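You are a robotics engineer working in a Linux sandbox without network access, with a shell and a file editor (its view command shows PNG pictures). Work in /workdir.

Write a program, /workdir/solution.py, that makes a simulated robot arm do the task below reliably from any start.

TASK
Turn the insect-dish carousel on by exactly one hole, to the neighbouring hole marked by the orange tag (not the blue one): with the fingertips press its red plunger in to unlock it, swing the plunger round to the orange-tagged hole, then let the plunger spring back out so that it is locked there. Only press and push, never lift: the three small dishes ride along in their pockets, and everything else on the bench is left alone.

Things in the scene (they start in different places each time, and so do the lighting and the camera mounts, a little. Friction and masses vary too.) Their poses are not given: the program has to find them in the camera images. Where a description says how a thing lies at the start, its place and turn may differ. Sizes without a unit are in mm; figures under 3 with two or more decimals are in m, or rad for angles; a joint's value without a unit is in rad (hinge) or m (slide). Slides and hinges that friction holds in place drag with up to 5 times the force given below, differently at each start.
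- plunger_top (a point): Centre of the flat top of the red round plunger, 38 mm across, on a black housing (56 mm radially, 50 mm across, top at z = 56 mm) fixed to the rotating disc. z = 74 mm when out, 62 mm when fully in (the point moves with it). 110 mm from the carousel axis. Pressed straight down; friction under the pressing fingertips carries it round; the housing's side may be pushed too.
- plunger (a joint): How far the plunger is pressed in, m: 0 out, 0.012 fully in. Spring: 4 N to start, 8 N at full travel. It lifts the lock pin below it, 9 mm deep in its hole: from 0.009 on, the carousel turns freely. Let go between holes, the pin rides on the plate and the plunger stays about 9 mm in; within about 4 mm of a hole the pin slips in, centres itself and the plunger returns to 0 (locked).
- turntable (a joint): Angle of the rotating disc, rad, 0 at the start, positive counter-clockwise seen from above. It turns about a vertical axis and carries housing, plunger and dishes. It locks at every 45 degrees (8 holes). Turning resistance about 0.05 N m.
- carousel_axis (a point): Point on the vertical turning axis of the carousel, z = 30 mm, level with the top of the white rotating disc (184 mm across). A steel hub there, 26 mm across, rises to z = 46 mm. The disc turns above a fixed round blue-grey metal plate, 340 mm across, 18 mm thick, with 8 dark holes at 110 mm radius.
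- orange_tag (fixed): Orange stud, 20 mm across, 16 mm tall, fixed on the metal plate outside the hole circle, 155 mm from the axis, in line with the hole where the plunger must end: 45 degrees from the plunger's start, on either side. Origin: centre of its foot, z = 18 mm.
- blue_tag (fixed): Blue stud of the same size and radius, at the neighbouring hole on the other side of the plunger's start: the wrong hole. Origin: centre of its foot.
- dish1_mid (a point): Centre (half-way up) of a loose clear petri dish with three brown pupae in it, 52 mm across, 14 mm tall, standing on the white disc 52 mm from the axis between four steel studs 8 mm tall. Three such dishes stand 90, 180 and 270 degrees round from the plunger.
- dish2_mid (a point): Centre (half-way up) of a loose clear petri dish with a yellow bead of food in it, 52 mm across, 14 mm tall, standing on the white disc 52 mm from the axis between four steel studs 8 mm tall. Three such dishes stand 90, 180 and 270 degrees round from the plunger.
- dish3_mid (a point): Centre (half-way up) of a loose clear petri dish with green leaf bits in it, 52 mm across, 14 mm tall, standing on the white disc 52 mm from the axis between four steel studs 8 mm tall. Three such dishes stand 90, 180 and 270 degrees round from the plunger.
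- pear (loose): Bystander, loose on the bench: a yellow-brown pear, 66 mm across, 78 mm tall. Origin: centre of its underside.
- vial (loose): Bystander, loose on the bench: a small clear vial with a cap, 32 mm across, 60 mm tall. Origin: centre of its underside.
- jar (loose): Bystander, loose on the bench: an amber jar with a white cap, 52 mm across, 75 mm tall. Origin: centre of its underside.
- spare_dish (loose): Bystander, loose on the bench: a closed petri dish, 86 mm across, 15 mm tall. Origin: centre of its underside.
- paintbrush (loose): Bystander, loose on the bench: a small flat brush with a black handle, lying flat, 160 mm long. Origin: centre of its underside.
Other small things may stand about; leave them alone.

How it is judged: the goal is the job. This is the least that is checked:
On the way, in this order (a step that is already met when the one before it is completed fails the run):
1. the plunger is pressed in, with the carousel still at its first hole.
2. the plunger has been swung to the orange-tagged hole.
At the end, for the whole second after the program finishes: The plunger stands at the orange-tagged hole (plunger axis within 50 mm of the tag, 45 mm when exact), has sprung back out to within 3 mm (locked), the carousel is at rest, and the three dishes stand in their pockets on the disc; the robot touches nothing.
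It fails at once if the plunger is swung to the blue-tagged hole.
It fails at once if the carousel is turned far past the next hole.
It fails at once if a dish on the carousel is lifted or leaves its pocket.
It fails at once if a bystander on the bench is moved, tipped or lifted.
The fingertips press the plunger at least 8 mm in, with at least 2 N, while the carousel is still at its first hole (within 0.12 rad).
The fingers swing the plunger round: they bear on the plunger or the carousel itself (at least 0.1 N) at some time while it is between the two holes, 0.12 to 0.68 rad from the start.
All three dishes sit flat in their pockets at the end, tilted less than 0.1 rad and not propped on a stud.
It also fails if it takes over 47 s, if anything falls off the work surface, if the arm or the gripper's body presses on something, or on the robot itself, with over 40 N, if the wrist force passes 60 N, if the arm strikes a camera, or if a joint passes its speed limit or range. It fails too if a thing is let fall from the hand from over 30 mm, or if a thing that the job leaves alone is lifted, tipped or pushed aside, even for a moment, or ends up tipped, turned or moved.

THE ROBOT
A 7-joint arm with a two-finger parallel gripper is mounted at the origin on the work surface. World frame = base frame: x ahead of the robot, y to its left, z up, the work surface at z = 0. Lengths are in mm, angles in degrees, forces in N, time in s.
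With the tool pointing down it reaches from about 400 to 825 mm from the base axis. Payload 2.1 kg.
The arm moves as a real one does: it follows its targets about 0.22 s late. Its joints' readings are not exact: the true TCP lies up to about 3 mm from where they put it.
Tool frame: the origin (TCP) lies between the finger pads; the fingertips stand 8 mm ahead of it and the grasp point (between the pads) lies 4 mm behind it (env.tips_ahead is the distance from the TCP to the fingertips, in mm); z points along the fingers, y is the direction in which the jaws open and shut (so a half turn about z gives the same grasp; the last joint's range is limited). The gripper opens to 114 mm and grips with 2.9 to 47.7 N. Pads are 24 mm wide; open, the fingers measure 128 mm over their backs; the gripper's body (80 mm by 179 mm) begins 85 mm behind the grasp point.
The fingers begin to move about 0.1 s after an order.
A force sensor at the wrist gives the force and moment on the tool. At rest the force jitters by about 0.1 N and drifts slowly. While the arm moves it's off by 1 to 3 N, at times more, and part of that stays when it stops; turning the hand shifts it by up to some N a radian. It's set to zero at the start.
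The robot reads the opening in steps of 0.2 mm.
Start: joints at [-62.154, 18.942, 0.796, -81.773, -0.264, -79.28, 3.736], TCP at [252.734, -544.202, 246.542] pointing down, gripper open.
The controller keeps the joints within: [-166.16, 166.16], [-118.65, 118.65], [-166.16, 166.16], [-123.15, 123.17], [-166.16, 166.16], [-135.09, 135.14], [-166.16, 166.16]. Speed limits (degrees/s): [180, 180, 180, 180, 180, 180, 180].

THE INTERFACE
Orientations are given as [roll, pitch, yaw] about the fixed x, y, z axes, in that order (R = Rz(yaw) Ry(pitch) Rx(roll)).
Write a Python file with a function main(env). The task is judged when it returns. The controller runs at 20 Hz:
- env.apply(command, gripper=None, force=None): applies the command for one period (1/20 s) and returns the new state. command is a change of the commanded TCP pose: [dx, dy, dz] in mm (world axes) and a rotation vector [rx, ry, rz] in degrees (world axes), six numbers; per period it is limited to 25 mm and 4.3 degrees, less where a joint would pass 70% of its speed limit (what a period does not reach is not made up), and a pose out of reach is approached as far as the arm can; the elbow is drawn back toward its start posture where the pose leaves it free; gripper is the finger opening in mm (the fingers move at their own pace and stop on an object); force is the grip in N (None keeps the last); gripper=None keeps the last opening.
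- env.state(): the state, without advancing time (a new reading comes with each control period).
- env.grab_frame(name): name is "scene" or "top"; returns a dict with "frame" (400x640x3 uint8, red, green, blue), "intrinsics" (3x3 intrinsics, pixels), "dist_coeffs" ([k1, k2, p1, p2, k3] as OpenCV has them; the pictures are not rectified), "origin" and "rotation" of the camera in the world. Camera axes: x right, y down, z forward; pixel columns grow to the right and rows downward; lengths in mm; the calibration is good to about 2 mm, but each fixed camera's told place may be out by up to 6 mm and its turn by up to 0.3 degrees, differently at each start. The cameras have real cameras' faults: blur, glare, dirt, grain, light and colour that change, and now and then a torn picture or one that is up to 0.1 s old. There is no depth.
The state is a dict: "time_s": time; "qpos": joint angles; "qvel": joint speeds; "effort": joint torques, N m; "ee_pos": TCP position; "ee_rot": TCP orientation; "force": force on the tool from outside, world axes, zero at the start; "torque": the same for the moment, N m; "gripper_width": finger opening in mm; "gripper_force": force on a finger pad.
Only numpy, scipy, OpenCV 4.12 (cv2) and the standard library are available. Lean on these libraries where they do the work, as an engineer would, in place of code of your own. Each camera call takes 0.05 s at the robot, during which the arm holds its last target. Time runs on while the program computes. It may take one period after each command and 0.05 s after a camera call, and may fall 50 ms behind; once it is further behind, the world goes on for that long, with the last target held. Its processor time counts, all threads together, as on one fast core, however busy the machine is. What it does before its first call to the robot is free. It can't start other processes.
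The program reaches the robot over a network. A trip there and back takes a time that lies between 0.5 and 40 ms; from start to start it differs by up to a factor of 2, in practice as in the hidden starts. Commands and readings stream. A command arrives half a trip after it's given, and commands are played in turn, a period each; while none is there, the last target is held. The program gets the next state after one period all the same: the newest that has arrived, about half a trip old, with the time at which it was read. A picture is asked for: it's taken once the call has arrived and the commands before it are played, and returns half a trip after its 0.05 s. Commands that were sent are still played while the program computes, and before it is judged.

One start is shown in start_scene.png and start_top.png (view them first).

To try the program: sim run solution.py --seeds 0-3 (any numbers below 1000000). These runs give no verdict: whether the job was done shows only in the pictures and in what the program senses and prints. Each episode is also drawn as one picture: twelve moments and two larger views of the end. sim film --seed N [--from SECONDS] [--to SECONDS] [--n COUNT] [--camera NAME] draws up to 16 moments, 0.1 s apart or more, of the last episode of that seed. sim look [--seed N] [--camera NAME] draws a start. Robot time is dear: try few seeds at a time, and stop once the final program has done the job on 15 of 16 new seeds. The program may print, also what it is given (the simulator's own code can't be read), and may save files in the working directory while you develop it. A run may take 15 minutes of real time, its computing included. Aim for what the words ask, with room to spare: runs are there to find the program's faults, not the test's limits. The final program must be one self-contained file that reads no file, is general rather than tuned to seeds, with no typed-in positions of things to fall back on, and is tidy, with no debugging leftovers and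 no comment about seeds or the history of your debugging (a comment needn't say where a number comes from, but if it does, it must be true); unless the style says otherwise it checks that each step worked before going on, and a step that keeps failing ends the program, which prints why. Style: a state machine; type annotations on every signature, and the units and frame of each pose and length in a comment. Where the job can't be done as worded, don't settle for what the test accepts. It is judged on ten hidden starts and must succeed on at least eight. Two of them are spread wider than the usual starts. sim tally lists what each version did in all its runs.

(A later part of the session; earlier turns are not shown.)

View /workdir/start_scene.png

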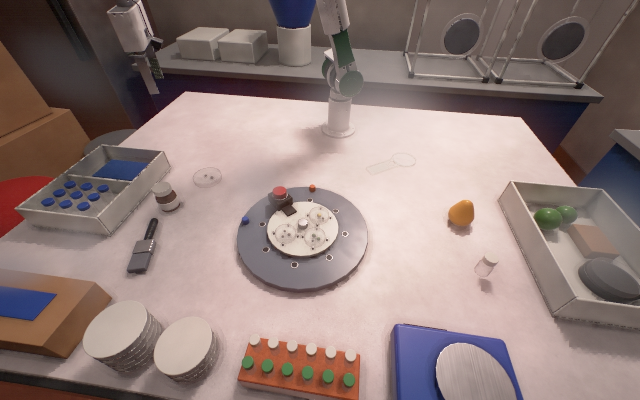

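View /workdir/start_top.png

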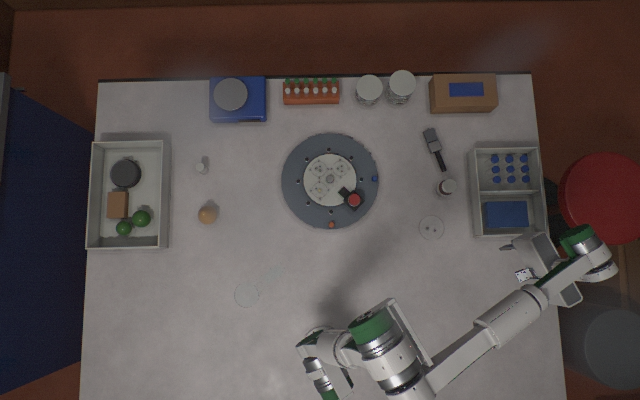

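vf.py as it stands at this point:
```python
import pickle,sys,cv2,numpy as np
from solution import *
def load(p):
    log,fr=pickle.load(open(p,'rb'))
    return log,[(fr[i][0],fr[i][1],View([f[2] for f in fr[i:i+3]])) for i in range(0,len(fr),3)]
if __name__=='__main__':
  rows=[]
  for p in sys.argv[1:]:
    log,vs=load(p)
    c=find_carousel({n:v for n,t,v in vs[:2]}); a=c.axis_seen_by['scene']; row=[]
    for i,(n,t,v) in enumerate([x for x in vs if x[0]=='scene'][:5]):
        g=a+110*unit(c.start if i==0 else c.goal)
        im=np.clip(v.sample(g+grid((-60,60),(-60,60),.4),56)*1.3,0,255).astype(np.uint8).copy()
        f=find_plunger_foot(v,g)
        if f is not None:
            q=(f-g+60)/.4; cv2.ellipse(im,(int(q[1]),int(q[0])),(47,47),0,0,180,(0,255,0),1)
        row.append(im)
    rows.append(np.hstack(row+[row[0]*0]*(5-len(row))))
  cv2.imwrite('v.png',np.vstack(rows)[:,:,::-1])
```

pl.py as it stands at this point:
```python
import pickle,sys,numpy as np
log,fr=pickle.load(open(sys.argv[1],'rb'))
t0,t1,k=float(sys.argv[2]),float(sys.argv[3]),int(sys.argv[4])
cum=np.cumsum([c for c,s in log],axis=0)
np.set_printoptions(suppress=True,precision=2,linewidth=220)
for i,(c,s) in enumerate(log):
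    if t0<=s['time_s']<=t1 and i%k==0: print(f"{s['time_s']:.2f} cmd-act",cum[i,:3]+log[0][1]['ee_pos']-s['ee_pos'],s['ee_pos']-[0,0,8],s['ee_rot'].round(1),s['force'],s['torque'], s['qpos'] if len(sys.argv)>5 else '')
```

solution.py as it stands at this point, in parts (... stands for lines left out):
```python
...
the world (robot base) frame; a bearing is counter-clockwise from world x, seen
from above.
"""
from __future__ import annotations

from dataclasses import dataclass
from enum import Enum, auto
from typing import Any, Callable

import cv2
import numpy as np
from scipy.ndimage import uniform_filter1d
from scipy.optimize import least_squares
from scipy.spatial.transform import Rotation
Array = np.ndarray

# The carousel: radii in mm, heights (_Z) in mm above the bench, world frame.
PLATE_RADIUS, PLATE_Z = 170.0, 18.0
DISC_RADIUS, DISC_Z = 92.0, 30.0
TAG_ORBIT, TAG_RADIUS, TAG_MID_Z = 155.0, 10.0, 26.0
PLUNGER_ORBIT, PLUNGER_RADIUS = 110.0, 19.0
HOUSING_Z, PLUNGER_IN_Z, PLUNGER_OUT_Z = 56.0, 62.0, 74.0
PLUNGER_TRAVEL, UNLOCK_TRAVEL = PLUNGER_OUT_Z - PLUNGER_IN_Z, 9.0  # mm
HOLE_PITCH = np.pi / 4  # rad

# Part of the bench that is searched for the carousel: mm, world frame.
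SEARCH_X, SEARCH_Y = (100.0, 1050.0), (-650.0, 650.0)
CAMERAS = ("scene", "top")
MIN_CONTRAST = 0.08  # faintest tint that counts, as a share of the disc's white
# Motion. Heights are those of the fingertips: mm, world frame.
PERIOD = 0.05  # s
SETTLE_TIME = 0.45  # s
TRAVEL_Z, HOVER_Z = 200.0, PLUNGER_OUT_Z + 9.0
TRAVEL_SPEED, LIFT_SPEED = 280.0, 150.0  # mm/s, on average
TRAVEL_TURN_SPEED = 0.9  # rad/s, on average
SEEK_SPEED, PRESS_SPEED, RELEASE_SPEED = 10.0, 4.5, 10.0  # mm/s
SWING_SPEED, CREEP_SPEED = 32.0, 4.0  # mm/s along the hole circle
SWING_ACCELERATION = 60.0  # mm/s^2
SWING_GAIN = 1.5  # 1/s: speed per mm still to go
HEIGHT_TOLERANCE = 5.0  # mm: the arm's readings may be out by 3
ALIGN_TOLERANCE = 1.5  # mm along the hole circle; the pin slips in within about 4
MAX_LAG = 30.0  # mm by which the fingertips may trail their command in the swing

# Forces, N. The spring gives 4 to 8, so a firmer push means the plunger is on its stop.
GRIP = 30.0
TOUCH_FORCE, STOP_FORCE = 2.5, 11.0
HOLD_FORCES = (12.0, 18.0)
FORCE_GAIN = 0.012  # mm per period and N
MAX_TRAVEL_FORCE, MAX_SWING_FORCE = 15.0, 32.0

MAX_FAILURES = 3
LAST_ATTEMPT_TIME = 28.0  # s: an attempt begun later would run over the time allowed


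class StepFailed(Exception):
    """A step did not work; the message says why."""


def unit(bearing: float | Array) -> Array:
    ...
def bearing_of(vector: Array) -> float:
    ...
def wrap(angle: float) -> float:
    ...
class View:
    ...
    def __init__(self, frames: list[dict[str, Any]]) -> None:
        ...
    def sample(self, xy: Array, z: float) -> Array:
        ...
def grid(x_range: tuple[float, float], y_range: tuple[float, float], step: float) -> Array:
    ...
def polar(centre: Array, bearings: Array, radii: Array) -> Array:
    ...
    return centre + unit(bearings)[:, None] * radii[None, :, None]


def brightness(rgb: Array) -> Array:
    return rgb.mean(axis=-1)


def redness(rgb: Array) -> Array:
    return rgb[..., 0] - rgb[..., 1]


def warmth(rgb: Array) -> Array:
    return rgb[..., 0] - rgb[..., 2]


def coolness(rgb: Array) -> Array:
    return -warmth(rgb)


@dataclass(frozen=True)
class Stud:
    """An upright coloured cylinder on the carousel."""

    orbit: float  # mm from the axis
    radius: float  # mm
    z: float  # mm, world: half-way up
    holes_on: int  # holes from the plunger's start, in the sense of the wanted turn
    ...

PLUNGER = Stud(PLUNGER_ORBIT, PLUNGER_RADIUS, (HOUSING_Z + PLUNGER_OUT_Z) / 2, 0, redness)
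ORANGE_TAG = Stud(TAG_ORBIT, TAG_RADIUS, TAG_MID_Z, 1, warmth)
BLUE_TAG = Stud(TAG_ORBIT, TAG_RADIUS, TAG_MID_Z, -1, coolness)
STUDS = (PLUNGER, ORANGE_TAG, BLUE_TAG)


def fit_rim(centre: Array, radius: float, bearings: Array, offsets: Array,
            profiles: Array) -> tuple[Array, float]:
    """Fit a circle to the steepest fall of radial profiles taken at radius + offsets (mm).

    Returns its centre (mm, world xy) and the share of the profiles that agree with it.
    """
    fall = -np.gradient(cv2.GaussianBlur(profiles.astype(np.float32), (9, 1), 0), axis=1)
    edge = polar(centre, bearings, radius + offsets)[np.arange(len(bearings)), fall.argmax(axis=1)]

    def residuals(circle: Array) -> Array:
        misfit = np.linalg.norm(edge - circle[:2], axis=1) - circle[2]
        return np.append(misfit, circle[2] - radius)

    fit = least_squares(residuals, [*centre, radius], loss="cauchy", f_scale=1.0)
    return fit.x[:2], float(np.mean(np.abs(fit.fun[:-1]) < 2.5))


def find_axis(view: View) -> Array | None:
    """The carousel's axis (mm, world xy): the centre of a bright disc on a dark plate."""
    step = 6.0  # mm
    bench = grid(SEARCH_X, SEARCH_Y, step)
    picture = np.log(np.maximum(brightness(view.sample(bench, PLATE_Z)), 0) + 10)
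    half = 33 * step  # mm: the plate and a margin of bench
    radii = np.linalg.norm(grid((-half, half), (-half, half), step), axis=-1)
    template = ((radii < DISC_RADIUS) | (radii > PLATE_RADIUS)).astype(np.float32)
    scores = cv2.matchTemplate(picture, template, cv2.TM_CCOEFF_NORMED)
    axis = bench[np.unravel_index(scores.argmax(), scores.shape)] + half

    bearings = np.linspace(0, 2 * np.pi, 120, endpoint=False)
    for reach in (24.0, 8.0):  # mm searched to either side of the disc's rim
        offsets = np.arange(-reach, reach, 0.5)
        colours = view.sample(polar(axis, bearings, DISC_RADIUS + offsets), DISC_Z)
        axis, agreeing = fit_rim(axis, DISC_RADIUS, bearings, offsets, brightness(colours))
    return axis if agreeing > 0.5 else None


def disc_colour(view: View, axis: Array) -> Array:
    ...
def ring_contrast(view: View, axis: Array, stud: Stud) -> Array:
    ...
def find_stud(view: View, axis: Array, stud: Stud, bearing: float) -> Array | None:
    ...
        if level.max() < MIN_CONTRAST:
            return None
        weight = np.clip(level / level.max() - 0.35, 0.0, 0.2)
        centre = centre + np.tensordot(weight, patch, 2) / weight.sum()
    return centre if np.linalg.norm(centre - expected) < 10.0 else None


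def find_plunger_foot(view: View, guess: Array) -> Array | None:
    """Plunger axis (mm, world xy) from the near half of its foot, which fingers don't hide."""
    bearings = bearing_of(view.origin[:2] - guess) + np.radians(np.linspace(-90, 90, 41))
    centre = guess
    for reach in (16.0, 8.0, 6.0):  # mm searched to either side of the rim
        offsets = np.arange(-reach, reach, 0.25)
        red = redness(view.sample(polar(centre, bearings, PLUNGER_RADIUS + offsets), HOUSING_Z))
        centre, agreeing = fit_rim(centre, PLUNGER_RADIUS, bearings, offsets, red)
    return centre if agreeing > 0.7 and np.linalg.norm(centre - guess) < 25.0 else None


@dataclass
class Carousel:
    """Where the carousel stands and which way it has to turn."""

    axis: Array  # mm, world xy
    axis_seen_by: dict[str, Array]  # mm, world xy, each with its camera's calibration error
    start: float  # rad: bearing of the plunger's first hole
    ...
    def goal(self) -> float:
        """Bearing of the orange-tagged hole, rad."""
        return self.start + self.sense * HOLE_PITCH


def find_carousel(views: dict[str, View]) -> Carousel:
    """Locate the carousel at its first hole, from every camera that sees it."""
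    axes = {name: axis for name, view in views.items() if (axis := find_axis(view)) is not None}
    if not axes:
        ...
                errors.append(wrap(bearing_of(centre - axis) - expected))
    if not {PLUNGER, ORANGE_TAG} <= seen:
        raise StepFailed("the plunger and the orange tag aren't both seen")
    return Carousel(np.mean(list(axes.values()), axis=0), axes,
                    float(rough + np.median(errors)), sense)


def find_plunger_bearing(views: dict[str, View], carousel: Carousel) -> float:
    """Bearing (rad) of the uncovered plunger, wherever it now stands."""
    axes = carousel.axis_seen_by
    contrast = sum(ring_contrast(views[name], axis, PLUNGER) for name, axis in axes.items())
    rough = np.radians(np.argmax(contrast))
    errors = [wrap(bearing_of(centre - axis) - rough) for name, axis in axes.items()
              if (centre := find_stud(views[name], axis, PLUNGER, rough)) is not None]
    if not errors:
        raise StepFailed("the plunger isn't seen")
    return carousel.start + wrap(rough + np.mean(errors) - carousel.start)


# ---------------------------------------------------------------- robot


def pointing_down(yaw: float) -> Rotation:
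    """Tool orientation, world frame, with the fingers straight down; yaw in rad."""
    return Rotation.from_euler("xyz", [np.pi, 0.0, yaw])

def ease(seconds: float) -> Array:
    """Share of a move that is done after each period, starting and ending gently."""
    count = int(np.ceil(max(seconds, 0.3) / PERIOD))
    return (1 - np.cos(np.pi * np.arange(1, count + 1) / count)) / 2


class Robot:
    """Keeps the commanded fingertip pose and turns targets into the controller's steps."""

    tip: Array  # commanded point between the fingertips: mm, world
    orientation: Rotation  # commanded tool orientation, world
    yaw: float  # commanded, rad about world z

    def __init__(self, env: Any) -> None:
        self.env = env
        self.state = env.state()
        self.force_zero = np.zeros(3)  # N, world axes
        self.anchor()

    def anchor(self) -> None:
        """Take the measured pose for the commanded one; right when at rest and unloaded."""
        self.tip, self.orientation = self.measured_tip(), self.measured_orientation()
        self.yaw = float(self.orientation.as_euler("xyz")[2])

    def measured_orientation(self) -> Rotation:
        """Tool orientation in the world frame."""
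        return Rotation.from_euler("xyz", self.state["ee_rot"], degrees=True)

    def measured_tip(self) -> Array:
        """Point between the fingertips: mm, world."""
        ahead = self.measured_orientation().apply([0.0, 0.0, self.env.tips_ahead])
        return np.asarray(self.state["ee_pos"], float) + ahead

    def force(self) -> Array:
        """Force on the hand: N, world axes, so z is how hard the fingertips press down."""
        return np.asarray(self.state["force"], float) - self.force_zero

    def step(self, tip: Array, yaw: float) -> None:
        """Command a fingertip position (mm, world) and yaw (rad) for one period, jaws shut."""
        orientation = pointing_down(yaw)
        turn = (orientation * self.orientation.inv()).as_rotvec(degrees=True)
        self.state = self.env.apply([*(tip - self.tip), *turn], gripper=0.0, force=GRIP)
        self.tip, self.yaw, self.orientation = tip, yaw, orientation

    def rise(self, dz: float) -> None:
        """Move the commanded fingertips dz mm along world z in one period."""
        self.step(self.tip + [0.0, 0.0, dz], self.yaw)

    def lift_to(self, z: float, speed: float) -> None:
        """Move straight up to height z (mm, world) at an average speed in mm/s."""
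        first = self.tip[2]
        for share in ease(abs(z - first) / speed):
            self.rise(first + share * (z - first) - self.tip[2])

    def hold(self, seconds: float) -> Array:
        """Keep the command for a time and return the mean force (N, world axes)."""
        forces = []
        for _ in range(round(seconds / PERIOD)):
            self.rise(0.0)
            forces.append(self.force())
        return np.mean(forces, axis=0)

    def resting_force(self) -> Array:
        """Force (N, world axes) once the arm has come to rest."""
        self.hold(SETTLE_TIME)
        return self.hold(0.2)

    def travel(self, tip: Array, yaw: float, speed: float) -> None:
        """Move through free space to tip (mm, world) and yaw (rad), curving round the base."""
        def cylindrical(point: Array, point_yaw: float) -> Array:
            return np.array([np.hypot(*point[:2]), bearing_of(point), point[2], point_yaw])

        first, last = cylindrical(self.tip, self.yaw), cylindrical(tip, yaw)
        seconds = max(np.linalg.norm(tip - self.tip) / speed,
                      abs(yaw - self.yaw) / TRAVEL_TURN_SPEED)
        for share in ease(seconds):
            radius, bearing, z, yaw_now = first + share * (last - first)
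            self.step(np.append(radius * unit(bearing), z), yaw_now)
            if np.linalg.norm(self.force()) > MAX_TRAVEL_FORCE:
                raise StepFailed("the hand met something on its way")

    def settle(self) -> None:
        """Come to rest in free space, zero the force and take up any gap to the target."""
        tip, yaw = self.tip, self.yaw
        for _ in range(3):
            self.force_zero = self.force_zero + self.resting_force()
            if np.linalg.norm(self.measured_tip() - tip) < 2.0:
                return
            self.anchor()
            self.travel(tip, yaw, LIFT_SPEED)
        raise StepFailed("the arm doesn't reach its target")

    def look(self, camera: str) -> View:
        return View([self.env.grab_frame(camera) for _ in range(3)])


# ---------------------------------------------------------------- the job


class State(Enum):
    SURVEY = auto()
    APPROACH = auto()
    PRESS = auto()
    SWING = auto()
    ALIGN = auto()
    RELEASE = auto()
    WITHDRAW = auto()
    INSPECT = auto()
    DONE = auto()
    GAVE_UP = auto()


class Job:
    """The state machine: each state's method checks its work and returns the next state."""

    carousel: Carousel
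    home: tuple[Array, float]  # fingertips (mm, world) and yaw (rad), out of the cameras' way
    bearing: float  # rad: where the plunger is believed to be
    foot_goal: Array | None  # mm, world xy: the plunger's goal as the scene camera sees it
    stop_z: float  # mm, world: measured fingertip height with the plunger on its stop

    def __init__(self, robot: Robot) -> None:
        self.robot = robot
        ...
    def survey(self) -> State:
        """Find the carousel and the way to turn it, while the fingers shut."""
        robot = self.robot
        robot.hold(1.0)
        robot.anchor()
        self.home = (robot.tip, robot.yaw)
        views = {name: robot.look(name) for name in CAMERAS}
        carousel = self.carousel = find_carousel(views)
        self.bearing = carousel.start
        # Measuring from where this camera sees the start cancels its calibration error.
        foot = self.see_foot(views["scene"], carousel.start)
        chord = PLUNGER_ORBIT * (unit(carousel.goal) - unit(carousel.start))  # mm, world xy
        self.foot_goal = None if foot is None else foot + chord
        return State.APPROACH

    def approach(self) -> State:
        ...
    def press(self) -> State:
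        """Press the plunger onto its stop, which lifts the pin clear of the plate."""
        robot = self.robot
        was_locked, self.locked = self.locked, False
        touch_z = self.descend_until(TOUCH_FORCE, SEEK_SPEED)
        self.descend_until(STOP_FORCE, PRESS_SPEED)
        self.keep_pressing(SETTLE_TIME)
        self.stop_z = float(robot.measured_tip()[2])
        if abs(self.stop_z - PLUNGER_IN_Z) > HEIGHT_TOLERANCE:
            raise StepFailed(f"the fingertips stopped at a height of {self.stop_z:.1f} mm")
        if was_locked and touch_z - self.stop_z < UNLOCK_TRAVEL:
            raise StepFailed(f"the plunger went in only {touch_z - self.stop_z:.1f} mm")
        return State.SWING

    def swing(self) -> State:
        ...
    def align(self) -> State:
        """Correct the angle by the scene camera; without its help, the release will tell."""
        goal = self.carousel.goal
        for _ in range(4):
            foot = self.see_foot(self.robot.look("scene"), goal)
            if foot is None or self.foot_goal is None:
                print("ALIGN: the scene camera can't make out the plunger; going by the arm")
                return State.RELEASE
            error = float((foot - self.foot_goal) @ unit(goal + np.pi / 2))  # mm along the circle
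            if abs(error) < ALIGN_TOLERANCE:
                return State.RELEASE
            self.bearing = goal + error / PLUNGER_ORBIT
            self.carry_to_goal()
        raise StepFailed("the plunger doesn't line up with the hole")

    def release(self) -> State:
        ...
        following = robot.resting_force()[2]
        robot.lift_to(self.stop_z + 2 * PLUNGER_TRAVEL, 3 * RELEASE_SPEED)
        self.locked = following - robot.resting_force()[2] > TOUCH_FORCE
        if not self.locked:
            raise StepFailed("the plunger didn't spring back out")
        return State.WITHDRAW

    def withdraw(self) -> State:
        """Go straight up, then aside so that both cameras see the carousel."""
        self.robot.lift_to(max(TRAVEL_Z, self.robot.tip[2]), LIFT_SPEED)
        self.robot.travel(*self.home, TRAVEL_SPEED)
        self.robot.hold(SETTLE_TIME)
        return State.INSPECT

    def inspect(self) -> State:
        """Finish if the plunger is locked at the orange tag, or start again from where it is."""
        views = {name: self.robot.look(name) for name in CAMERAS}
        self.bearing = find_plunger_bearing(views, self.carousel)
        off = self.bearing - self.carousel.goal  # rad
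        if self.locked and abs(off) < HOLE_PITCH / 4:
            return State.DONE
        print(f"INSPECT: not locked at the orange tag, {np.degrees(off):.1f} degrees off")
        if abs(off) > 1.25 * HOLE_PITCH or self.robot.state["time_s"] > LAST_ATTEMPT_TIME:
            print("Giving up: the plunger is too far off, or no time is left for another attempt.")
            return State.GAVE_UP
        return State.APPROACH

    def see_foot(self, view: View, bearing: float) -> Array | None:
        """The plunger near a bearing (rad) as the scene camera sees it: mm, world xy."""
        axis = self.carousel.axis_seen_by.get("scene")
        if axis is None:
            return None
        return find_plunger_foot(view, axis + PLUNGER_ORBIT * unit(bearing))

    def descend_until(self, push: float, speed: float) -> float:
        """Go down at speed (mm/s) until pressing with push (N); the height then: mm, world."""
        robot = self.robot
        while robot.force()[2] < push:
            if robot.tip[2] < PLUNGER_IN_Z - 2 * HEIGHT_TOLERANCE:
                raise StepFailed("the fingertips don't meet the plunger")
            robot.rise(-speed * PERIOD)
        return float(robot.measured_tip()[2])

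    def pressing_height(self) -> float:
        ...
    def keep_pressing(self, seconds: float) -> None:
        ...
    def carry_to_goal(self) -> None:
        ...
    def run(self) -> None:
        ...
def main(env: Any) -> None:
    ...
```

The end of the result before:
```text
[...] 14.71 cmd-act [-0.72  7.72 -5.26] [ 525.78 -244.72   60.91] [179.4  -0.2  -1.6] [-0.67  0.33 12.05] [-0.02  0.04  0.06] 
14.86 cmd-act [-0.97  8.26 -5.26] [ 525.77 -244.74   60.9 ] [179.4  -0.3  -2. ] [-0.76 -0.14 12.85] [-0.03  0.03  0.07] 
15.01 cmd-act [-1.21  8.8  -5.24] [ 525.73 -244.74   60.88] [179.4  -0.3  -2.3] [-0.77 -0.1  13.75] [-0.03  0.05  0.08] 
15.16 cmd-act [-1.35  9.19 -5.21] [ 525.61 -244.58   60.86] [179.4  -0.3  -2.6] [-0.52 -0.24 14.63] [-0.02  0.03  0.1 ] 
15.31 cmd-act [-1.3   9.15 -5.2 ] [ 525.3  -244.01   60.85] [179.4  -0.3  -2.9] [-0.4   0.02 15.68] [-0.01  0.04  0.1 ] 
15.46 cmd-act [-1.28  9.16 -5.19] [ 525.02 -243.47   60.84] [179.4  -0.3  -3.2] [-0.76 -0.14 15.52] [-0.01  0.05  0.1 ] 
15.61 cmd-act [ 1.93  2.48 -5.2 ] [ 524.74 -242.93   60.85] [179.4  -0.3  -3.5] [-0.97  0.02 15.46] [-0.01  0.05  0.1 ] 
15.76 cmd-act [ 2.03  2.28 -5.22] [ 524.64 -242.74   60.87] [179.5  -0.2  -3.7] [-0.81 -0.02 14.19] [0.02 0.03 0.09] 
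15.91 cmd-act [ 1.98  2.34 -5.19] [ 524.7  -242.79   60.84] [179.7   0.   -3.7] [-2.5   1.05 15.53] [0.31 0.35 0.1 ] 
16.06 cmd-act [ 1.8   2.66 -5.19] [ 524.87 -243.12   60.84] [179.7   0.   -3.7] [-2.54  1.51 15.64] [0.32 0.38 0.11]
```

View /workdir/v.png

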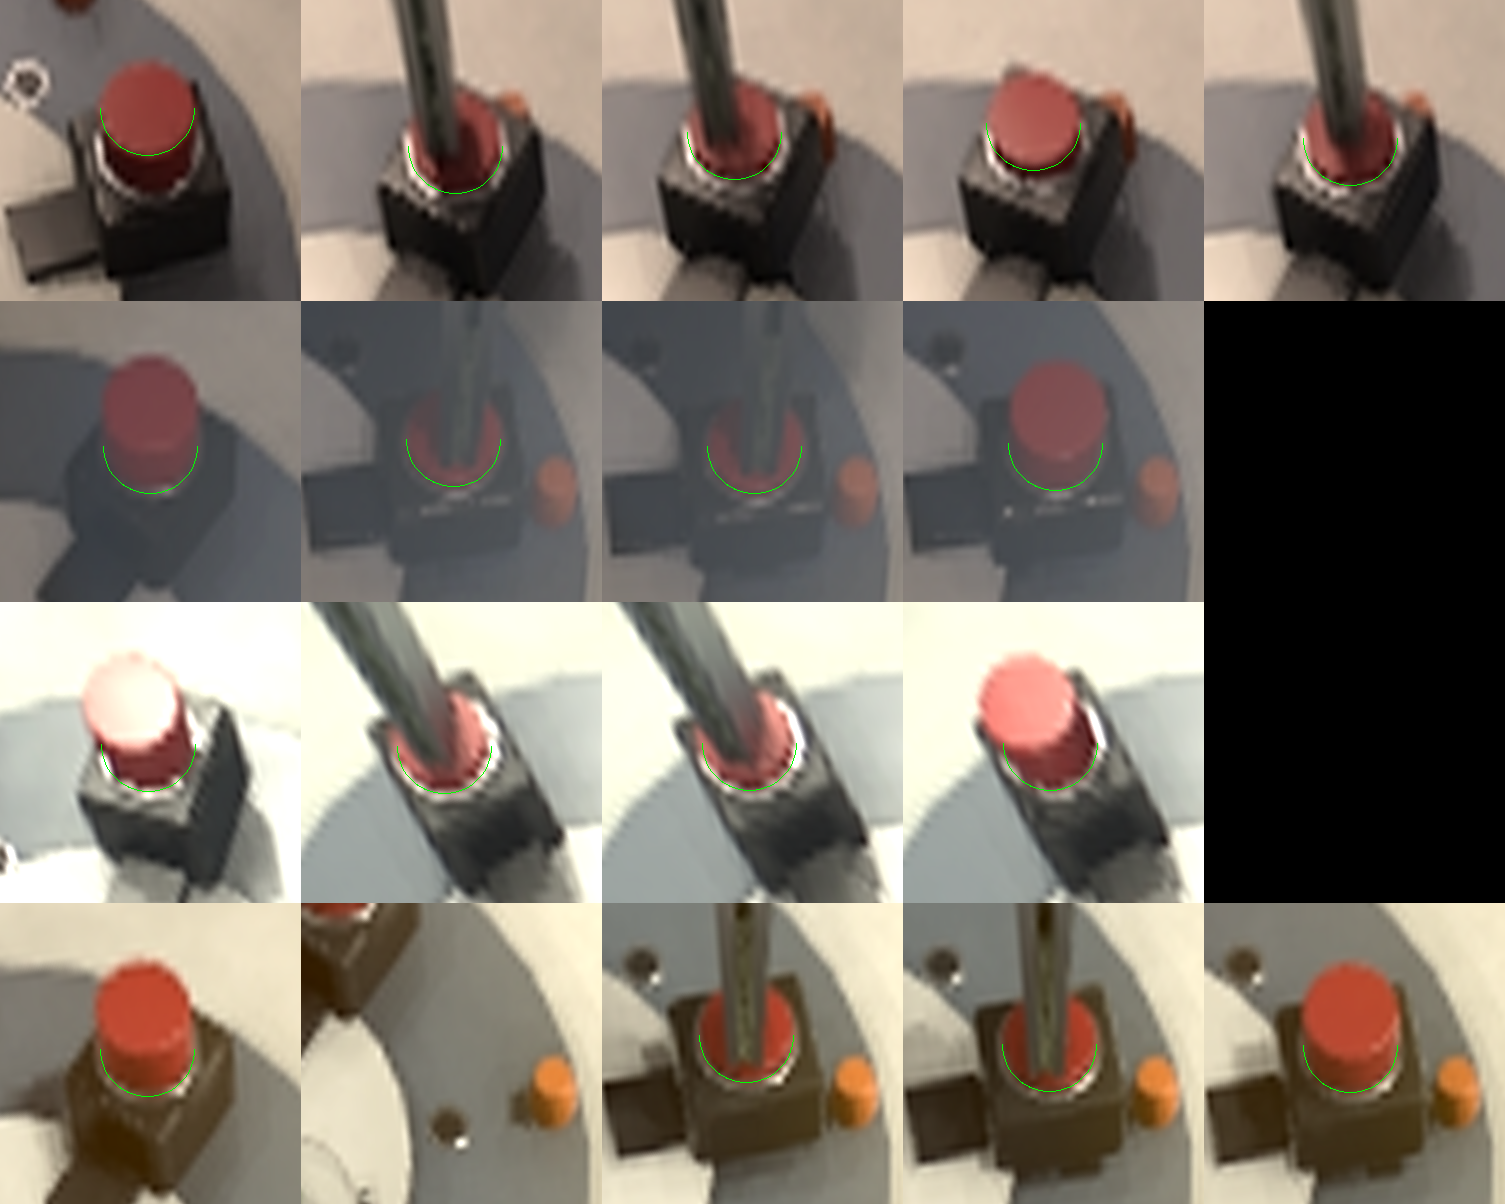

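```bash
cd /workdir; cat > ecc.py <<'E'
import sys,glob
from vf import *
def pattern(view,axis,bearing,z=35.):
    g=grid((-96,96),(-96,96),1.0)
    xy=axis+g[...,:1]*unit(bearing)+g[...,1:]*unit(bearing+np.pi/2)
    im=np.log(np.maximum(brightness(view.sample(xy,z)),0)+10)
    r=np.linalg.norm(g,axis=-1)
    mask=((r<84)&(r>18)&~((g[...,0]>30)&(np.abs(g[...,1])<40))).astype(np.float32)
    low=cv2.GaussianBlur(im*mask,(0,0),5)/np.maximum(cv2.GaussianBlur(mask,(0,0),5),1e-3)
    return ((im-low)*cv2.GaussianBlur(mask,(0,0),1.5)*mask).astype(np.float32),mask
def turn(ref,view,axis,bearing,z=35.):
    im,mask=pattern(view,axis,bearing,z)
    def sc(d):
        M=cv2.getRotationMatrix2D((96,96),d,1); w=cv2.warpAffine(im,M,im.shape,flags=cv2.INTER_LINEAR|cv2.WARP_INVERSE_MAP)
        return cv2.matchTemplate(w,ref[4:-4,4:-4],cv2.TM_CCOEFF_NORMED).max()
    ds=np.arange(-15,15.1,1.); s=[sc(d) for d in ds]; d=ds[np.argmax(s)]
    M=cv2.getRotationMatrix2D((96,96),d,1).astype(np.float32)
    cc,M=cv2.findTransformECC(ref,im,M,cv2.MOTION_EUCLIDEAN,(3,30,1e-4),None,5)
    return np.arctan2(M[0,1],M[0,0]),cc,d,im
if __name__=='__main__':
  rows=[]
  for p in sys.argv[1:]:
    log,vs=load(p)
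    c=find_carousel({n:v for n,t,v in vs[:2]}); print(p,c.sense)
    for z in (32.,35.,38.):
      out=''
      refs={n:pattern(v,c.axis_seen_by[n],c.start,z)[0] for n,t,v in vs[:2]}; row=[refs['scene']]
      for n,t,v in vs[2:]:
        try: a,cc,d,im=turn(refs[n],v,c.axis_seen_by[n],c.goal,z)
        except cv2.error: out+=' fail'; continue
        out+=f' | {n[0]} {a*110*c.sense:5.2f} ({cc:.2f})'
        if n=='scene': row.append(im)
      print(z,out)
    rows.append(np.hstack((row+[row[0]*0]*6)[:6]))
  cv2.imwrite('v.png',cv2.resize(np.clip(np.vstack(rows)*400+128,0,255),None,fx=1.4,fy=1.4))
E
python3 ecc.py data/run_0fb0.pkl data/run_9cee.pkl data/run_9c9d.pkl data/run_000.pkl; python3 pl.py data/run_9cee.pkl 17.3 20 4;python3 pl.py data/run_9c9d.pkl 16 18.5 4
```

View /workdir/v.png

```text
data/run_0fb0.pkl 1
32.0  | s -3.04 (0.67) | s  5.94 (0.66) | s  5.87 (0.67) | t  7.05 (0.74) | s  0.82 (0.65) | s  5.28 (0.67) | s  5.22 (0.69) | t  5.99 (0.72)
35.0  | s -3.02 (0.67) | s  5.94 (0.67) | s  5.87 (0.68) | t  7.08 (0.76) | s  0.83 (0.66) | s  5.29 (0.68) | s  5.23 (0.70) | t  6.03 (0.74)
38.0  | s -3.04 (0.68) | s  5.97 (0.68) | s  5.88 (0.69) | t  7.07 (0.77) | s  0.86 (0.66) | s  5.34 (0.69) | s  5.27 (0.71) | t  6.02 (0.75)
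data/run_9cee.pkl -1
32.0  | s -2.02 (0.66) | s  0.88 (0.65) | s -1.13 (0.66) | t -0.52 (0.84)
35.0  | s -2.07 (0.67) | s  0.85 (0.66) | s -1.19 (0.67) | t -0.54 (0.84)
38.0  | s -2.06 (0.68) | s  0.85 (0.67) | s -1.14 (0.68) | t -0.51 (0.85)
data/run_9c9d.pkl 1
32.0  | s  0.20 (0.57) | s -1.45 (0.54) | s -0.89 (0.64) | t -0.43 (0.71)
35.0  | s  0.12 (0.57) | s -1.50 (0.55) | s -0.88 (0.64) | t -0.44 (0.71)
38.0  | s  0.10 (0.57) | s -1.52 (0.55) | s -0.83 (0.63) | t -0.42 (0.72)
data/run_000.pkl -1
32.0  fail | s -4.48 (0.64) | s -0.92 (0.63) | s -0.46 (0.67) | t -0.16 (0.81)
35.0  fail | s -4.57 (0.65) | s -1.04 (0.63) | s -0.54 (0.68) | t -0.16 (0.82)
38.0  fail | s -4.61 (0.64) | s -1.05 (0.62) | s -0.54 (0.66) | t -0.15 (0.82)
17.41 cmd-act [ 1.15  2.68 -4.56] [598.71  86.8   60.77] [179.8   0.   -2.6] [-0.54  0.69 14.91] [0.13 0.07 0.09] 
17.76 cmd-act [ 0.85  2.64 -4.35] [599.    86.84  60.77] [179.8   0.   -2.6] [-0.6   0.98 15.38] [0.13 0.11 0.07] 
17.96 cmd-act [ 0.84  2.64 -2.87] [599.02  86.83  60.8 ] [179.8  -0.   -2.6] [-0.54  0.91 13.85] [0.11 0.04 0.06] 
18.16 cmd-act [ 0.83  2.64 -0.34] [599.03  86.84  60.88] [179.9  -0.   -2.7] [-0.23  0.38 10.4 ] [0.04 0.   0.06] 
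18.36 cmd-act [0.83 2.65 2.08] [599.03  86.83  61.48] [179.9  -0.1  -2.7] [-0.18  0.16  7.57] [ 0.   -0.05  0.06] 
18.56 cmd-act [1.17 2.69 2.76] [598.69  86.78  63.42] [179.9  -0.1  -2.7] [1.55 0.07 6.86] [ 0.04 -0.32  0.05] 
18.76 cmd-act [2.28 2.82 2.63] [597.57  86.65  65.05] [179.9   0.1  -2.7] [1.47 0.29 6.41] [ 0.04 -0.31  0.04] 
18.96 cmd-act [2.37 2.83 1.56] [597.49  86.64  66.32] [179.9   0.1  -2.7] [1.36 0.31 6.21] [ 0.04 -0.32  0.05] 
19.16 cmd-act [2.44 2.83 1.23] [597.42  86.64  66.65] [179.9   0.1  -2.7] [1.18 0.46 5.93] [ 0.03 -0.31  0.05] 
19.36 cmd-act [2.43 2.84 1.11] [597.43  86.63  66.78] [179.9   0.1  -2.8] [1.1  0.39 6.06] [ 0.03 -0.28  0.05] 
19.56 cmd-act [2.42 2.84 1.38] [597.43  86.63  66.87] [179.9   0.1  -2.8] [1.14 0.06 5.95] [ 0.02 -0.22  0.05] 
19.76 cmd-act [2.58 2.85 7.56] [597.28  86.62  67.83] [179.9   0.1  -2.8] [ 1.76 -0.12  5.4 ] [ 0.04 -0.34  0.05] 
19.96 cmd-act [4.16 2.83 8.84] [595.7   86.64  73.68] [179.9   0.4  -2.9] [0.58 0.28 0.54] [ 0.04 -0.05 -0.01] 
16.01 cmd-act [ 1.84  2.6  -5.19] [ 524.83 -243.05   60.83] [179.7   0.   -3.7] [-2.43  1.3  15.69] [0.32 0.38 0.11] 
16.36 cmd-act [ 1.73  2.78 -4.77] [ 524.94 -243.24   60.84] [179.7   0.   -3.8] [-2.25  1.39 15.58] [0.33 0.39 0.12] 
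16.56 cmd-act [ 1.74  2.78 -3.01] [ 524.93 -243.24   60.86] [179.8   0.   -3.8] [-1.93  0.76 13.78] [0.24 0.25 0.11] 
16.76 cmd-act [ 1.74  2.78 -0.37] [ 524.93 -243.24   60.95] [179.8   0.   -3.9] [-0.69  0.03  9.61] [ 0.03 -0.01  0.09] 
16.96 cmd-act [1.74 2.8  2.39] [ 524.93 -243.26   61.2 ] [179.9   0.   -4. ] [-1.15  0.    7.69] [-0.01  0.01  0.08] 
17.16 cmd-act [1.73 2.81 3.3 ] [ 524.94 -243.26   62.84] [179.9   0.   -4. ] [-1.25 -0.36  6.85] [-0.03  0.02  0.07] 
17.36 cmd-act [1.72 2.82 2.67] [ 524.95 -243.27   64.92] [179.9   0.   -4.1] [-0.48 -0.28  6.74] [-0.02 -0.01  0.07] 
17.56 cmd-act [1.73 2.84 1.61] [ 524.95 -243.29   66.17] [179.9   0.   -4.1] [-0.89 -0.11  5.97] [-0.02 -0.05  0.07] 
17.76 cmd-act [1.73 2.84 1.31] [ 524.94 -243.29   66.48] [180.    0.   -4.1] [-0.58 -0.37  5.92] [ 0.01 -0.08  0.06] 
17.96 cmd-act [1.73 2.84 1.26] [ 524.94 -243.3    66.52] [180.    0.   -4.1] [-0.53 -0.09  5.77] [ 0.04 -0.08  0.06] 
18.16 cmd-act [1.73 2.84 1.6 ] [ 524.94 -243.3    66.55] [180.    0.   -4.1] [-0.48 -0.13  5.87] [ 0.02 -0.08  0.06] 
18.36 cmd-act [1.74 2.85 7.58] [ 524.94 -243.3    67.71] [180.    0.   -4.1] [-0.45 -0.04  5.08] [ 0.   -0.13  0.05] 
[ WARN:0@5.703] global loadsave.cpp:1063 imwrite_ Unsupported depth image for selected encoder is fallbacked to CV_8U.
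```

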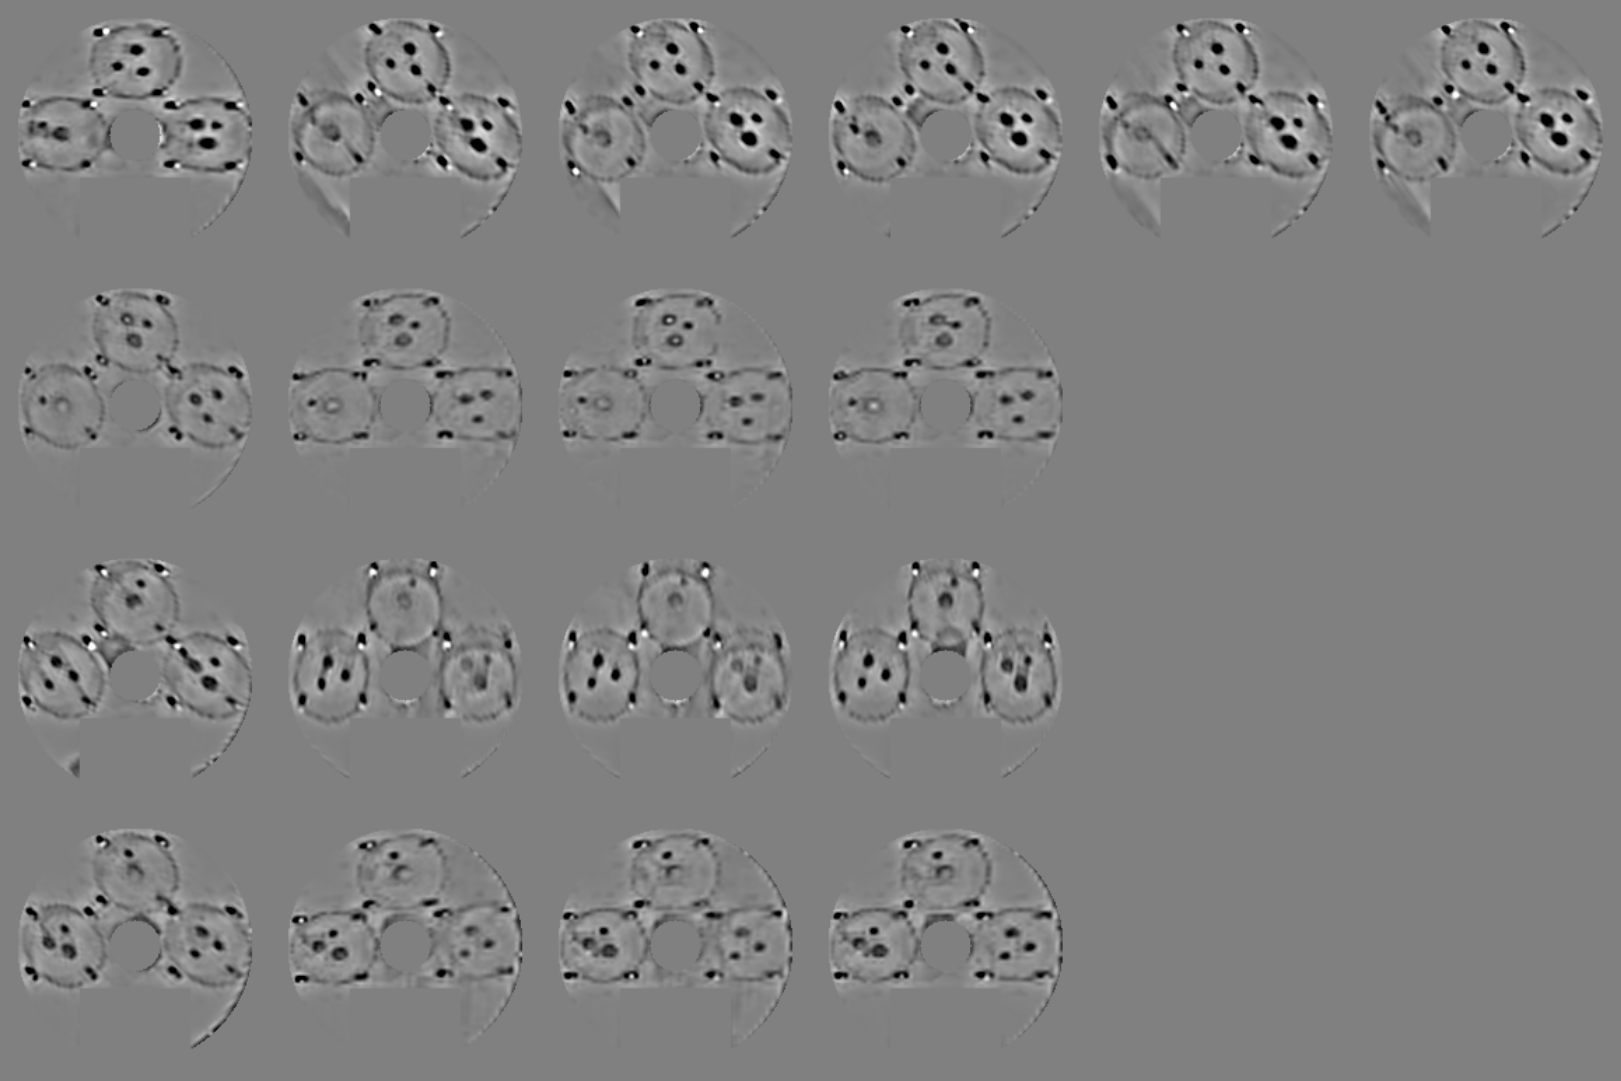

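```bash
cd /workdir; python3 - <<'E'
src=open('solution.py').read()
def cut(a,b,new):
    global src
    i=src.index(a); j=src.index(b,i); src=src[:i]+new+src[j:]
def rep(a,b):
    global src
    assert src.count(a)==1,a
    src=src.replace(a,b)
cut('def fit_rim(','def find_axis','''def fit_disc_rim(view: View, axis: Array, reach: float) -> tuple[Array, float]:
    """Fit a circle to the disc's edge, sought `reach` mm to either side of where axis puts it.

    Returns its centre (mm, world xy) and the share of the edge points that lie on it.
    """
    bearings = np.linspace(0, 2 * np.pi, 120, endpoint=False)
    rays = polar(axis, bearings, DISC_RADIUS + np.arange(-reach, reach, 0.5))
    profiles = cv2.GaussianBlur(brightness(view.sample(rays, DISC_Z)), (9, 1), 0)
    edge = rays[np.arange(len(bearings)), np.gradient(profiles, axis=1).argmin(axis=1)]

    def residuals(circle: Array) -> Array:
        misfit = np.linalg.norm(edge - circle[:2], axis=1) - circle[2]
        return np.append(misfit, circle[2] - DISC_RADIUS)

    fit = least_squares(residuals, [*axis, DISC_RADIUS], loss="cauchy", f_scale=1.0)
    return fit.x[:2], float(np.mean(np.abs(fit.fun[:-1]) < 2.5))


''')
cut('''
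    bearings = np.linspace(0, 2 * np.pi, 120, endpoint=False)
    for reach''','    return axis if agreeing','''    axis, _ = fit_disc_rim(view, axis, 24.0)
    axis, agreeing = fit_disc_rim(view, axis, 8.0)
''')
cut('def find_plunger_foot','@dataclass\nclass Carousel','')
cut('def find_plunger_bearing','# ---------------------------------------------------------------- robot','''class DiscTracker:
    """Measures the plunger's bearing with one camera, by the studs and dishes on the disc.

    The fingers don't cover these, and since they are compared with the same camera's
    picture of the start, that camera's calibration error hardly matters.
    """

    STEP = 1.5  # mm per pixel
    Z = DISC_Z + 5.0  # mm, world: about the middle of studs and dish contents
    POINTS = grid((-96.0, 96.0), (-96.0, 96.0), STEP)  # mm from the axis

    def __init__(self, view: View, axis: Array, start: float) -> None:
        """Remember the disc round axis (mm, world xy) with the plunger at bearing start (rad)."""
        self.axis = axis
        radii = np.linalg.norm(self.POINTS, axis=-1)
        # In the disc's frame, x towards the plunger: the hub, rim and housing are left out.
        housing = (self.POINTS[..., 0] > 30.0) & (np.abs(self.POINTS[..., 1]) < 40.0)
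        self.mask = ((radii > 18.0) & (radii < 84.0) & ~housing).astype(np.float32)
        self.reference = self.pattern(self.picture(view), start)

    def picture(self, view: View) -> Array:
        """Log brightness of the disc, its rows along world x and its columns along world y."""
        return log_brightness(view.sample(self.axis + self.POINTS, self.Z))

    def rotation(self, angle: float) -> Array:
        """Affine map (2, 3; pixels) from a frame turned by angle (rad) to the unturned one."""
        middle = (len(self.POINTS) - 1) / 2
        return cv2.getRotationMatrix2D((middle, middle), np.degrees(angle), 1.0).astype(np.float32)

    def pattern(self, picture: Array, bearing: float) -> Array:
        """Fine detail in the disc's own frame, supposing the plunger is at bearing (rad)."""
        def blur(image: Array, sigma: float) -> Array:
            return cv2.GaussianBlur(image, (0, 0), sigma / self.STEP)

        turned = cv2.warpAffine(picture, self.rotation(bearing), picture.shape,
                                flags=cv2.INTER_LINEAR | cv2.WARP_INVERSE_MAP)
        shading = blur(turned * self.mask, 5.0) / np.maximum(blur(self.mask, 5.0), 1e-3)
        detail = np.clip(turned - shading, -0.3, 0.05)  # glints come and go as the disc turns
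        return detail * self.mask * blur(self.mask, 1.5)

    def measure(self, view: View, near: float) -> float | None:
        """The plunger's bearing (rad) within 40 degrees of near; None if there is no match."""
        picture = self.picture(view)
        candidates = near + np.radians(np.arange(-40.0, 41.0, 2.0))
        scores = [cv2.matchTemplate(self.pattern(picture, bearing), self.reference[3:-3, 3:-3],
                                    cv2.TM_CCOEFF_NORMED).max() for bearing in candidates]
        rough = float(candidates[np.argmax(scores)])
        try:
            match, warp = cv2.findTransformECC(
                self.reference, self.pattern(picture, rough), self.rotation(0.0),
                cv2.MOTION_EUCLIDEAN, (cv2.TERM_CRITERIA_COUNT | cv2.TERM_CRITERIA_EPS, 30, 1e-4),
                None, 5)
        except cv2.error:
            return None
        return rough + float(np.arctan2(warp[0, 1], warp[0, 0])) if match > MIN_MATCH else None


''')
rep('''def redness(''','''def log_brightness(rgb: Array) -> Array:
    """Brightness on a scale where a change of light adds a constant."""
    return np.log(np.maximum(brightness(rgb), 0.0) + 10.0)


def redness(''')
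rep("picture = np.log(np.maximum(brightness(view.sample(bench, PLATE_Z)), 0) + 10)","picture = log_brightness(view.sample(bench, PLATE_Z))")
rep('''white

# Motion''','''white
MIN_MATCH = 0.5  # lowest correlation at which the disc counts as recognised

# Motion''')
rep('''        return self.start + self.sense * HOLE_PITCH
''','''        return self.start + self.sense * HOLE_PITCH

    @property
    def midway(self) -> float:
        """Bearing half-way between the two holes, rad."""
        return (self.start + self.goal) / 2
''')
cut('    def settle(self)','    def look(','''    def settle(self) -> None:
        """Come to rest in free space, zero the force and check that the target is reached."""
        self.force_zero = self.force_zero + self.resting_force()
        if np.linalg.norm(self.measured_tip() - self.tip) > 6.0:
            raise StepFailed("the arm doesn't reach its target")

''')
rep("    foot_goal: Array | None  # mm, world xy: the plunger's goal as the scene camera sees it\n","")
rep("    carousel: Carousel\n    home","    carousel: Carousel\n    trackers: dict[str, DiscTracker]  # by camera\n    home")
cut("        # Measuring from where this camera","        return State.APPROACH",'''        self.trackers = {name: DiscTracker(views[name], axis, carousel.start)
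                         for name, axis in carousel.axis_seen_by.items()}
''')
rep("touch_z - self.stop_z < UNLOCK_TRAVEL","touch_z - self.stop_z < PLUNGER_TRAVEL / 2")
cut('''        goal = self.carousel.goal
        for _ in range(4):''','    def withdraw','''        for corrections in count():
            bearing = self.see_bearing(("scene",))
            if bearing is None:
                print("ALIGN: the scene camera can't make out the disc; going by the arm")
                break
            if abs(bearing - self.carousel.goal) * PLUNGER_ORBIT < ALIGN_TOLERANCE:
                break
            if corrections == MAX_CORRECTIONS:
                raise StepFailed("the plunger doesn't line up with the hole")
            self.bearing = bearing
            self.carry_to_goal()
        return State.RELEASE

    def release(self) -> State:
        """Let the plunger out. Only over a hole does it follow the fingertips beyond 3 mm."""
        robot = self.robot
        while robot.measured_tip()[2] < self.stop_z + PLUNGER_TRAVEL / 2:
            if robot.tip[2] > self.stop_z + 2 * PLUNGER_TRAVEL:
                raise StepFailed("the hand doesn't rise")
            robot.rise(RELEASE_SPEED * PERIOD)
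        following = robot.resting_force()[2]
        robot.lift_to(self.stop_z + 2 * PLUNGER_TRAVEL, 3 * RELEASE_SPEED)
        self.locked = following - robot.resting_force()[2] > TOUCH_FORCE
        if not self.locked:
            raise StepFailed("the plunger didn't spring back out")
        return State.WITHDRAW

''')
cut('''        views = {name: self.robot.look(name) for name in CAMERAS}
        self.bearing = find_pl''','    def descend_until','''        bearing = self.see_bearing(CAMERAS)
        if bearing is None:
            raise StepFailed("no camera makes out the disc with its dishes")
        self.bearing = bearing
        off = bearing - self.carousel.goal  # rad
        if self.locked and abs(off) < HOLE_PITCH / 8:
            return State.DONE
        print(f"INSPECT: not locked at the orange tag, {np.degrees(off):.1f} degrees off")
        if self.robot.state["time_s"] > LAST_ATTEMPT_TIME:
            print("Giving up: no time is left for another attempt.")
            return State.GAVE_UP
        return State.APPROACH

    def see_bearing(self, cameras: tuple[str, ...]) -> float | None:
        """The plunger's bearing (rad) by those of the cameras that make out the disc."""
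        readings = [tracker.measure(self.robot.look(name), self.carousel.midway)
                    for name, tracker in self.trackers.items() if name in cameras]
        bearings = [bearing for bearing in readings if bearing is not None]
        return float(np.mean(bearings)) if bearings else None

''')
rep("PLUNGER_TRAVEL, UNLOCK_TRAVEL = PLUNGER_OUT_Z - PLUNGER_IN_Z, 9.0  # mm","PLUNGER_TRAVEL = PLUNGER_OUT_Z - PLUNGER_IN_Z  # mm")
rep("MAX_FAILURES = 3","MAX_CORRECTIONS, MAX_FAILURES = 4, 3")
rep("32.0, 4.0  #","32.0, 5.0  #")
rep("from typing","from itertools import count\nfrom typing")
rep('''    count = int(np.ceil(max(seconds, 0.3) / PERIOD))
    return (1 - np.cos(np.pi * np.arange(1, count + 1) / count)) / 2''','''    periods = int(np.ceil(max(seconds, 0.3) / PERIOD))
    return (1 - np.cos(np.pi * np.arange(1, periods + 1) / periods)) / 2''')
open('solution.py','w').write(src)
d=open('mkdbg.sh').read()
i=d.index("        if name == 'see_foot'"); j=d.index("        if name == 'descend_until'")
d=d[:i]+"        if name == 'see_bearing': ex = 'NONE' if r is None else f'err {(r-s.carousel.goal)*110*s.carousel.sense:.2f}'\n"+d[j:]
d=d.replace('see_foot','see_bearing').replace(' descend_until press',' press').replace(" release inspect'"," release'").replace('_main = main','_main = main\nnp.set_printoptions(suppress=True)')
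open('mkdbg.sh','w').write(d)
E
cat > ecc.py <<'E'
import sys,glob,time
from vf import *
import solution
_e=cv2.findTransformECC; last=[0]
def e(*a):
    last[0]=0; r=_e(*a); last[0]=r[0]; return r
cv2.findTransformECC=e
for p in sys.argv[1:]:
    log,vs=load(p)
    c=find_carousel({n:v for n,t,v in vs[:2]}); out=p
    tr={n:DiscTracker(v,c.axis_seen_by[n],c.start) for n,t,v in vs[:2]}
    for n,t,v in vs[2:]:
        t0=time.process_time(); b=tr[n].measure(v,c.midway); dt=time.process_time()-t0
        out+=f' | {n[0]} {np.nan if b is None else (b-c.goal)*110*c.sense:5.2f} ({last[0]:.2f})'
    n,t,v=vs[-2]; tr[n].measure(v,c.goal-c.sense*np.radians(48)); out+=f'  wrong-range match {last[0]:.2f}'
    print(out,f'{dt:.2f}s')
E
python3 ecc.py data/run_*.pkl
```

```text
data/run_000.pkl | s -86.36 (1.00) | s -4.20 (0.72) | s -0.48 (0.71) | s -0.03 (0.75) | t -0.15 (0.85)  wrong-range match 0.21 0.05s
data/run_0fb0.pkl | s -3.18 (0.73) | s  6.01 (0.73) | s  5.96 (0.74) | t  7.00 (0.80) | s  0.66 (0.73) | s  5.40 (0.72) | s  5.22 (0.75) | t  6.03 (0.78)  wrong-range match 0.32 0.05s
data/run_9c9d.pkl | s -0.07 (0.65) | s -1.65 (0.65) | s -1.11 (0.72) | t -0.27 (0.78)  wrong-range match 0.21 0.05s
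data/run_9cee.pkl | s -1.69 (0.75) | s  1.23 (0.75) | s -0.81 (0.77) | t -0.38 (0.88)  wrong-range match 0.39 0.05s
```

```bash
cd /workdir; sed -i 's/LAST_ATTEMPT_TIME = 28.0/LAST_ATTEMPT_TIME = 27.0/' solution.py; sh mkdbg.sh; sim run dbg.py --seeds 11,20,23,33
```

```text
seed 11: ran (24.4 s, 0.38 s of it while the program computed)
  peaks (forces smoothed over 0.04 s; joint_speed as a share of its limit): {'wrist_N': 18.81, 'joint_speed': 0.23}
  printed:
    survey 0.0-1.0 tip [ 252.8 -544.2  238.6] F [-0.  -0.3  0.2] axes [[574.9, -48.6], [569.4, -46.5]] start 108.2 sense 1
    approach 1.0-5.3 tip [536.2  56.7  82.1] F [ 0.1 -0.2  0.1] 
    press 5.3-9.7 tip [537.9  57.   61. ] F [-2.3  0.2 14.2] 
    carry_to_goal 9.7-13.9 tip [477.4   0.   61.1] F [-3.8  0.6 17.9] 
    see_bearing 13.9-13.9 tip [477.4   0.   61.1] F [-3.8  0.6 17.9] err -3.01
    carry_to_goal 13.9-16.0 tip [476.2  -2.8  61.1] F [-3.5  0.9 18.1] 
    see_bearing 16.0-16.0 tip [476.2  -2.8  61.1] F [-3.5  0.9 18.1] err -0.36
    release 16.0-19.3 tip [476.3  -2.3  84.9] F [ 0.4  0.4 -0.1] 
    see_bearing 22.6-22.6 tip [ 253.9 -544.7  237.6] F [ 0.2 -0.1 -0.2] err 0.25
    Done: the plunger is locked at the orange-tagged hole.
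    data/run_3f7c.pkl
seed 20: ran (22.67 s, 0.3 s of it while the program computed)
  peaks (forces smoothed over 0.04 s; joint_speed as a share of its limit): {'wrist_N': 17.02, 'joint_speed': 0.21}
  printed:
    survey 0.0-1.0 tip [ 252.8 -544.2  238.6] F [-0.  -0.2  0. ] axes [[656.5, 16.4], [655.2, 14.4]] start 175.0 sense -1
    approach 1.0-5.1 tip [544.2  24.7  81.8] F [0. 0. 0.] 
    press 5.1-9.6 tip [546.2  24.8  61. ] F [-3.1 -0.2 14.4] 
    carry_to_goal 9.6-13.7 tip [583.7 102.7  60.8] F [-3.5  1.3 14.9] 
    see_bearing 13.7-13.7 tip [583.7 102.7  60.8] F [-3.5  1.3 14.9] err 0.63
    release 13.7-17.1 tip [582.5 101.8  84.8] F [-0.1  0.9 -0.1] 
    see_bearing 20.9-20.9 tip [ 254.1 -545.   239.2] F [ 0.7  1.9 -0.3] err -0.40
    Done: the plunger is locked at the orange-tagged hole.
    data/run_3ac6.pkl
seed 23: ran (23.06 s, 0.35 s of it while the program computed)
  peaks (forces smoothed over 0.04 s; joint_speed as a share of its limit): {'wrist_N': 16.09, 'joint_speed': 0.21}
  printed:
    survey 0.0-1.0 tip [ 252.8 -544.2  238.6] F [-0.4  0.   0.1] axes [[599.4, 33.6], [601.5, 26.2]] start 145.4 sense -1
    approach 1.0-5.4 tip [507.9  91.9  81.8] F [-0.1  0.3 -0.2] 
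    press 5.4-9.7 tip [509.8  92.3  61. ] F [-3.2 -0.1 14. ] 
    carry_to_goal 9.7-14.0 tip [580.8 140.4  60.8] F [-1.4 -0.1 13.8] 
    see_bearing 14.0-14.0 tip [580.8 140.4  60.8] F [-1.4 -0.1 13.8] err 0.81
    release 14.0-17.3 tip [579.7 140.2  84.9] F [1.2 0.  0.2] 
    see_bearing 21.3-21.3 tip [ 254.1 -544.9  239.4] F [ 2.2 -0.9  0.1] err 1.05
    Done: the plunger is locked at the orange-tagged hole.
    data/run_df3e.pkl
seed 33: ran (23.35 s, 0.33 s of it while the program computed)
  peaks (forces smoothed over 0.04 s; joint_speed as a share of its limit): {'wrist_N': 15.32, 'joint_speed': 0.22}
  printed:
    survey 0.0-1.0 tip [ 252.8 -544.2  238.6] F [-0.2 -0.  -0.3] axes [[587.0, 131.8], [587.8, 132.8]] start 170.4 sense -1
    approach 1.0-5.5 tip [477.  149.9  81.9] F [0.2 0.1 0.1] 
    press 5.5-9.8 tip [478.9 150.7  61.1] F [-3.2 -0.8 14.3] 
    carry_to_goal 9.8-14.1 tip [523.9 223.8  60.9] F [-0.9  0.2 11.7] 
    see_bearing 14.1-14.1 tip [523.9 223.8  60.9] F [-0.9  0.2 11.7] err -0.86
    release 14.1-17.4 tip [522.6 222.9  85. ] F [-0.1  0.2  0.2] 
    see_bearing 21.6-21.6 tip [ 254.1 -545.   239.3] F [0.1 0.1 0.3] err -0.93
    Done: the plunger is locked at the orange-tagged hole.
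    data/run_4268.pkl
seed 11 drawn, picture: /workdir/pics/film_12_11.png
seed 20 drawn, picture: /workdir/pics/film_12_20.png
seed 23 drawn, picture: /workdir/pics/film_12_23.png
seed 33 drawn, picture: /workdir/pics/film_12_33.png
4 run
```

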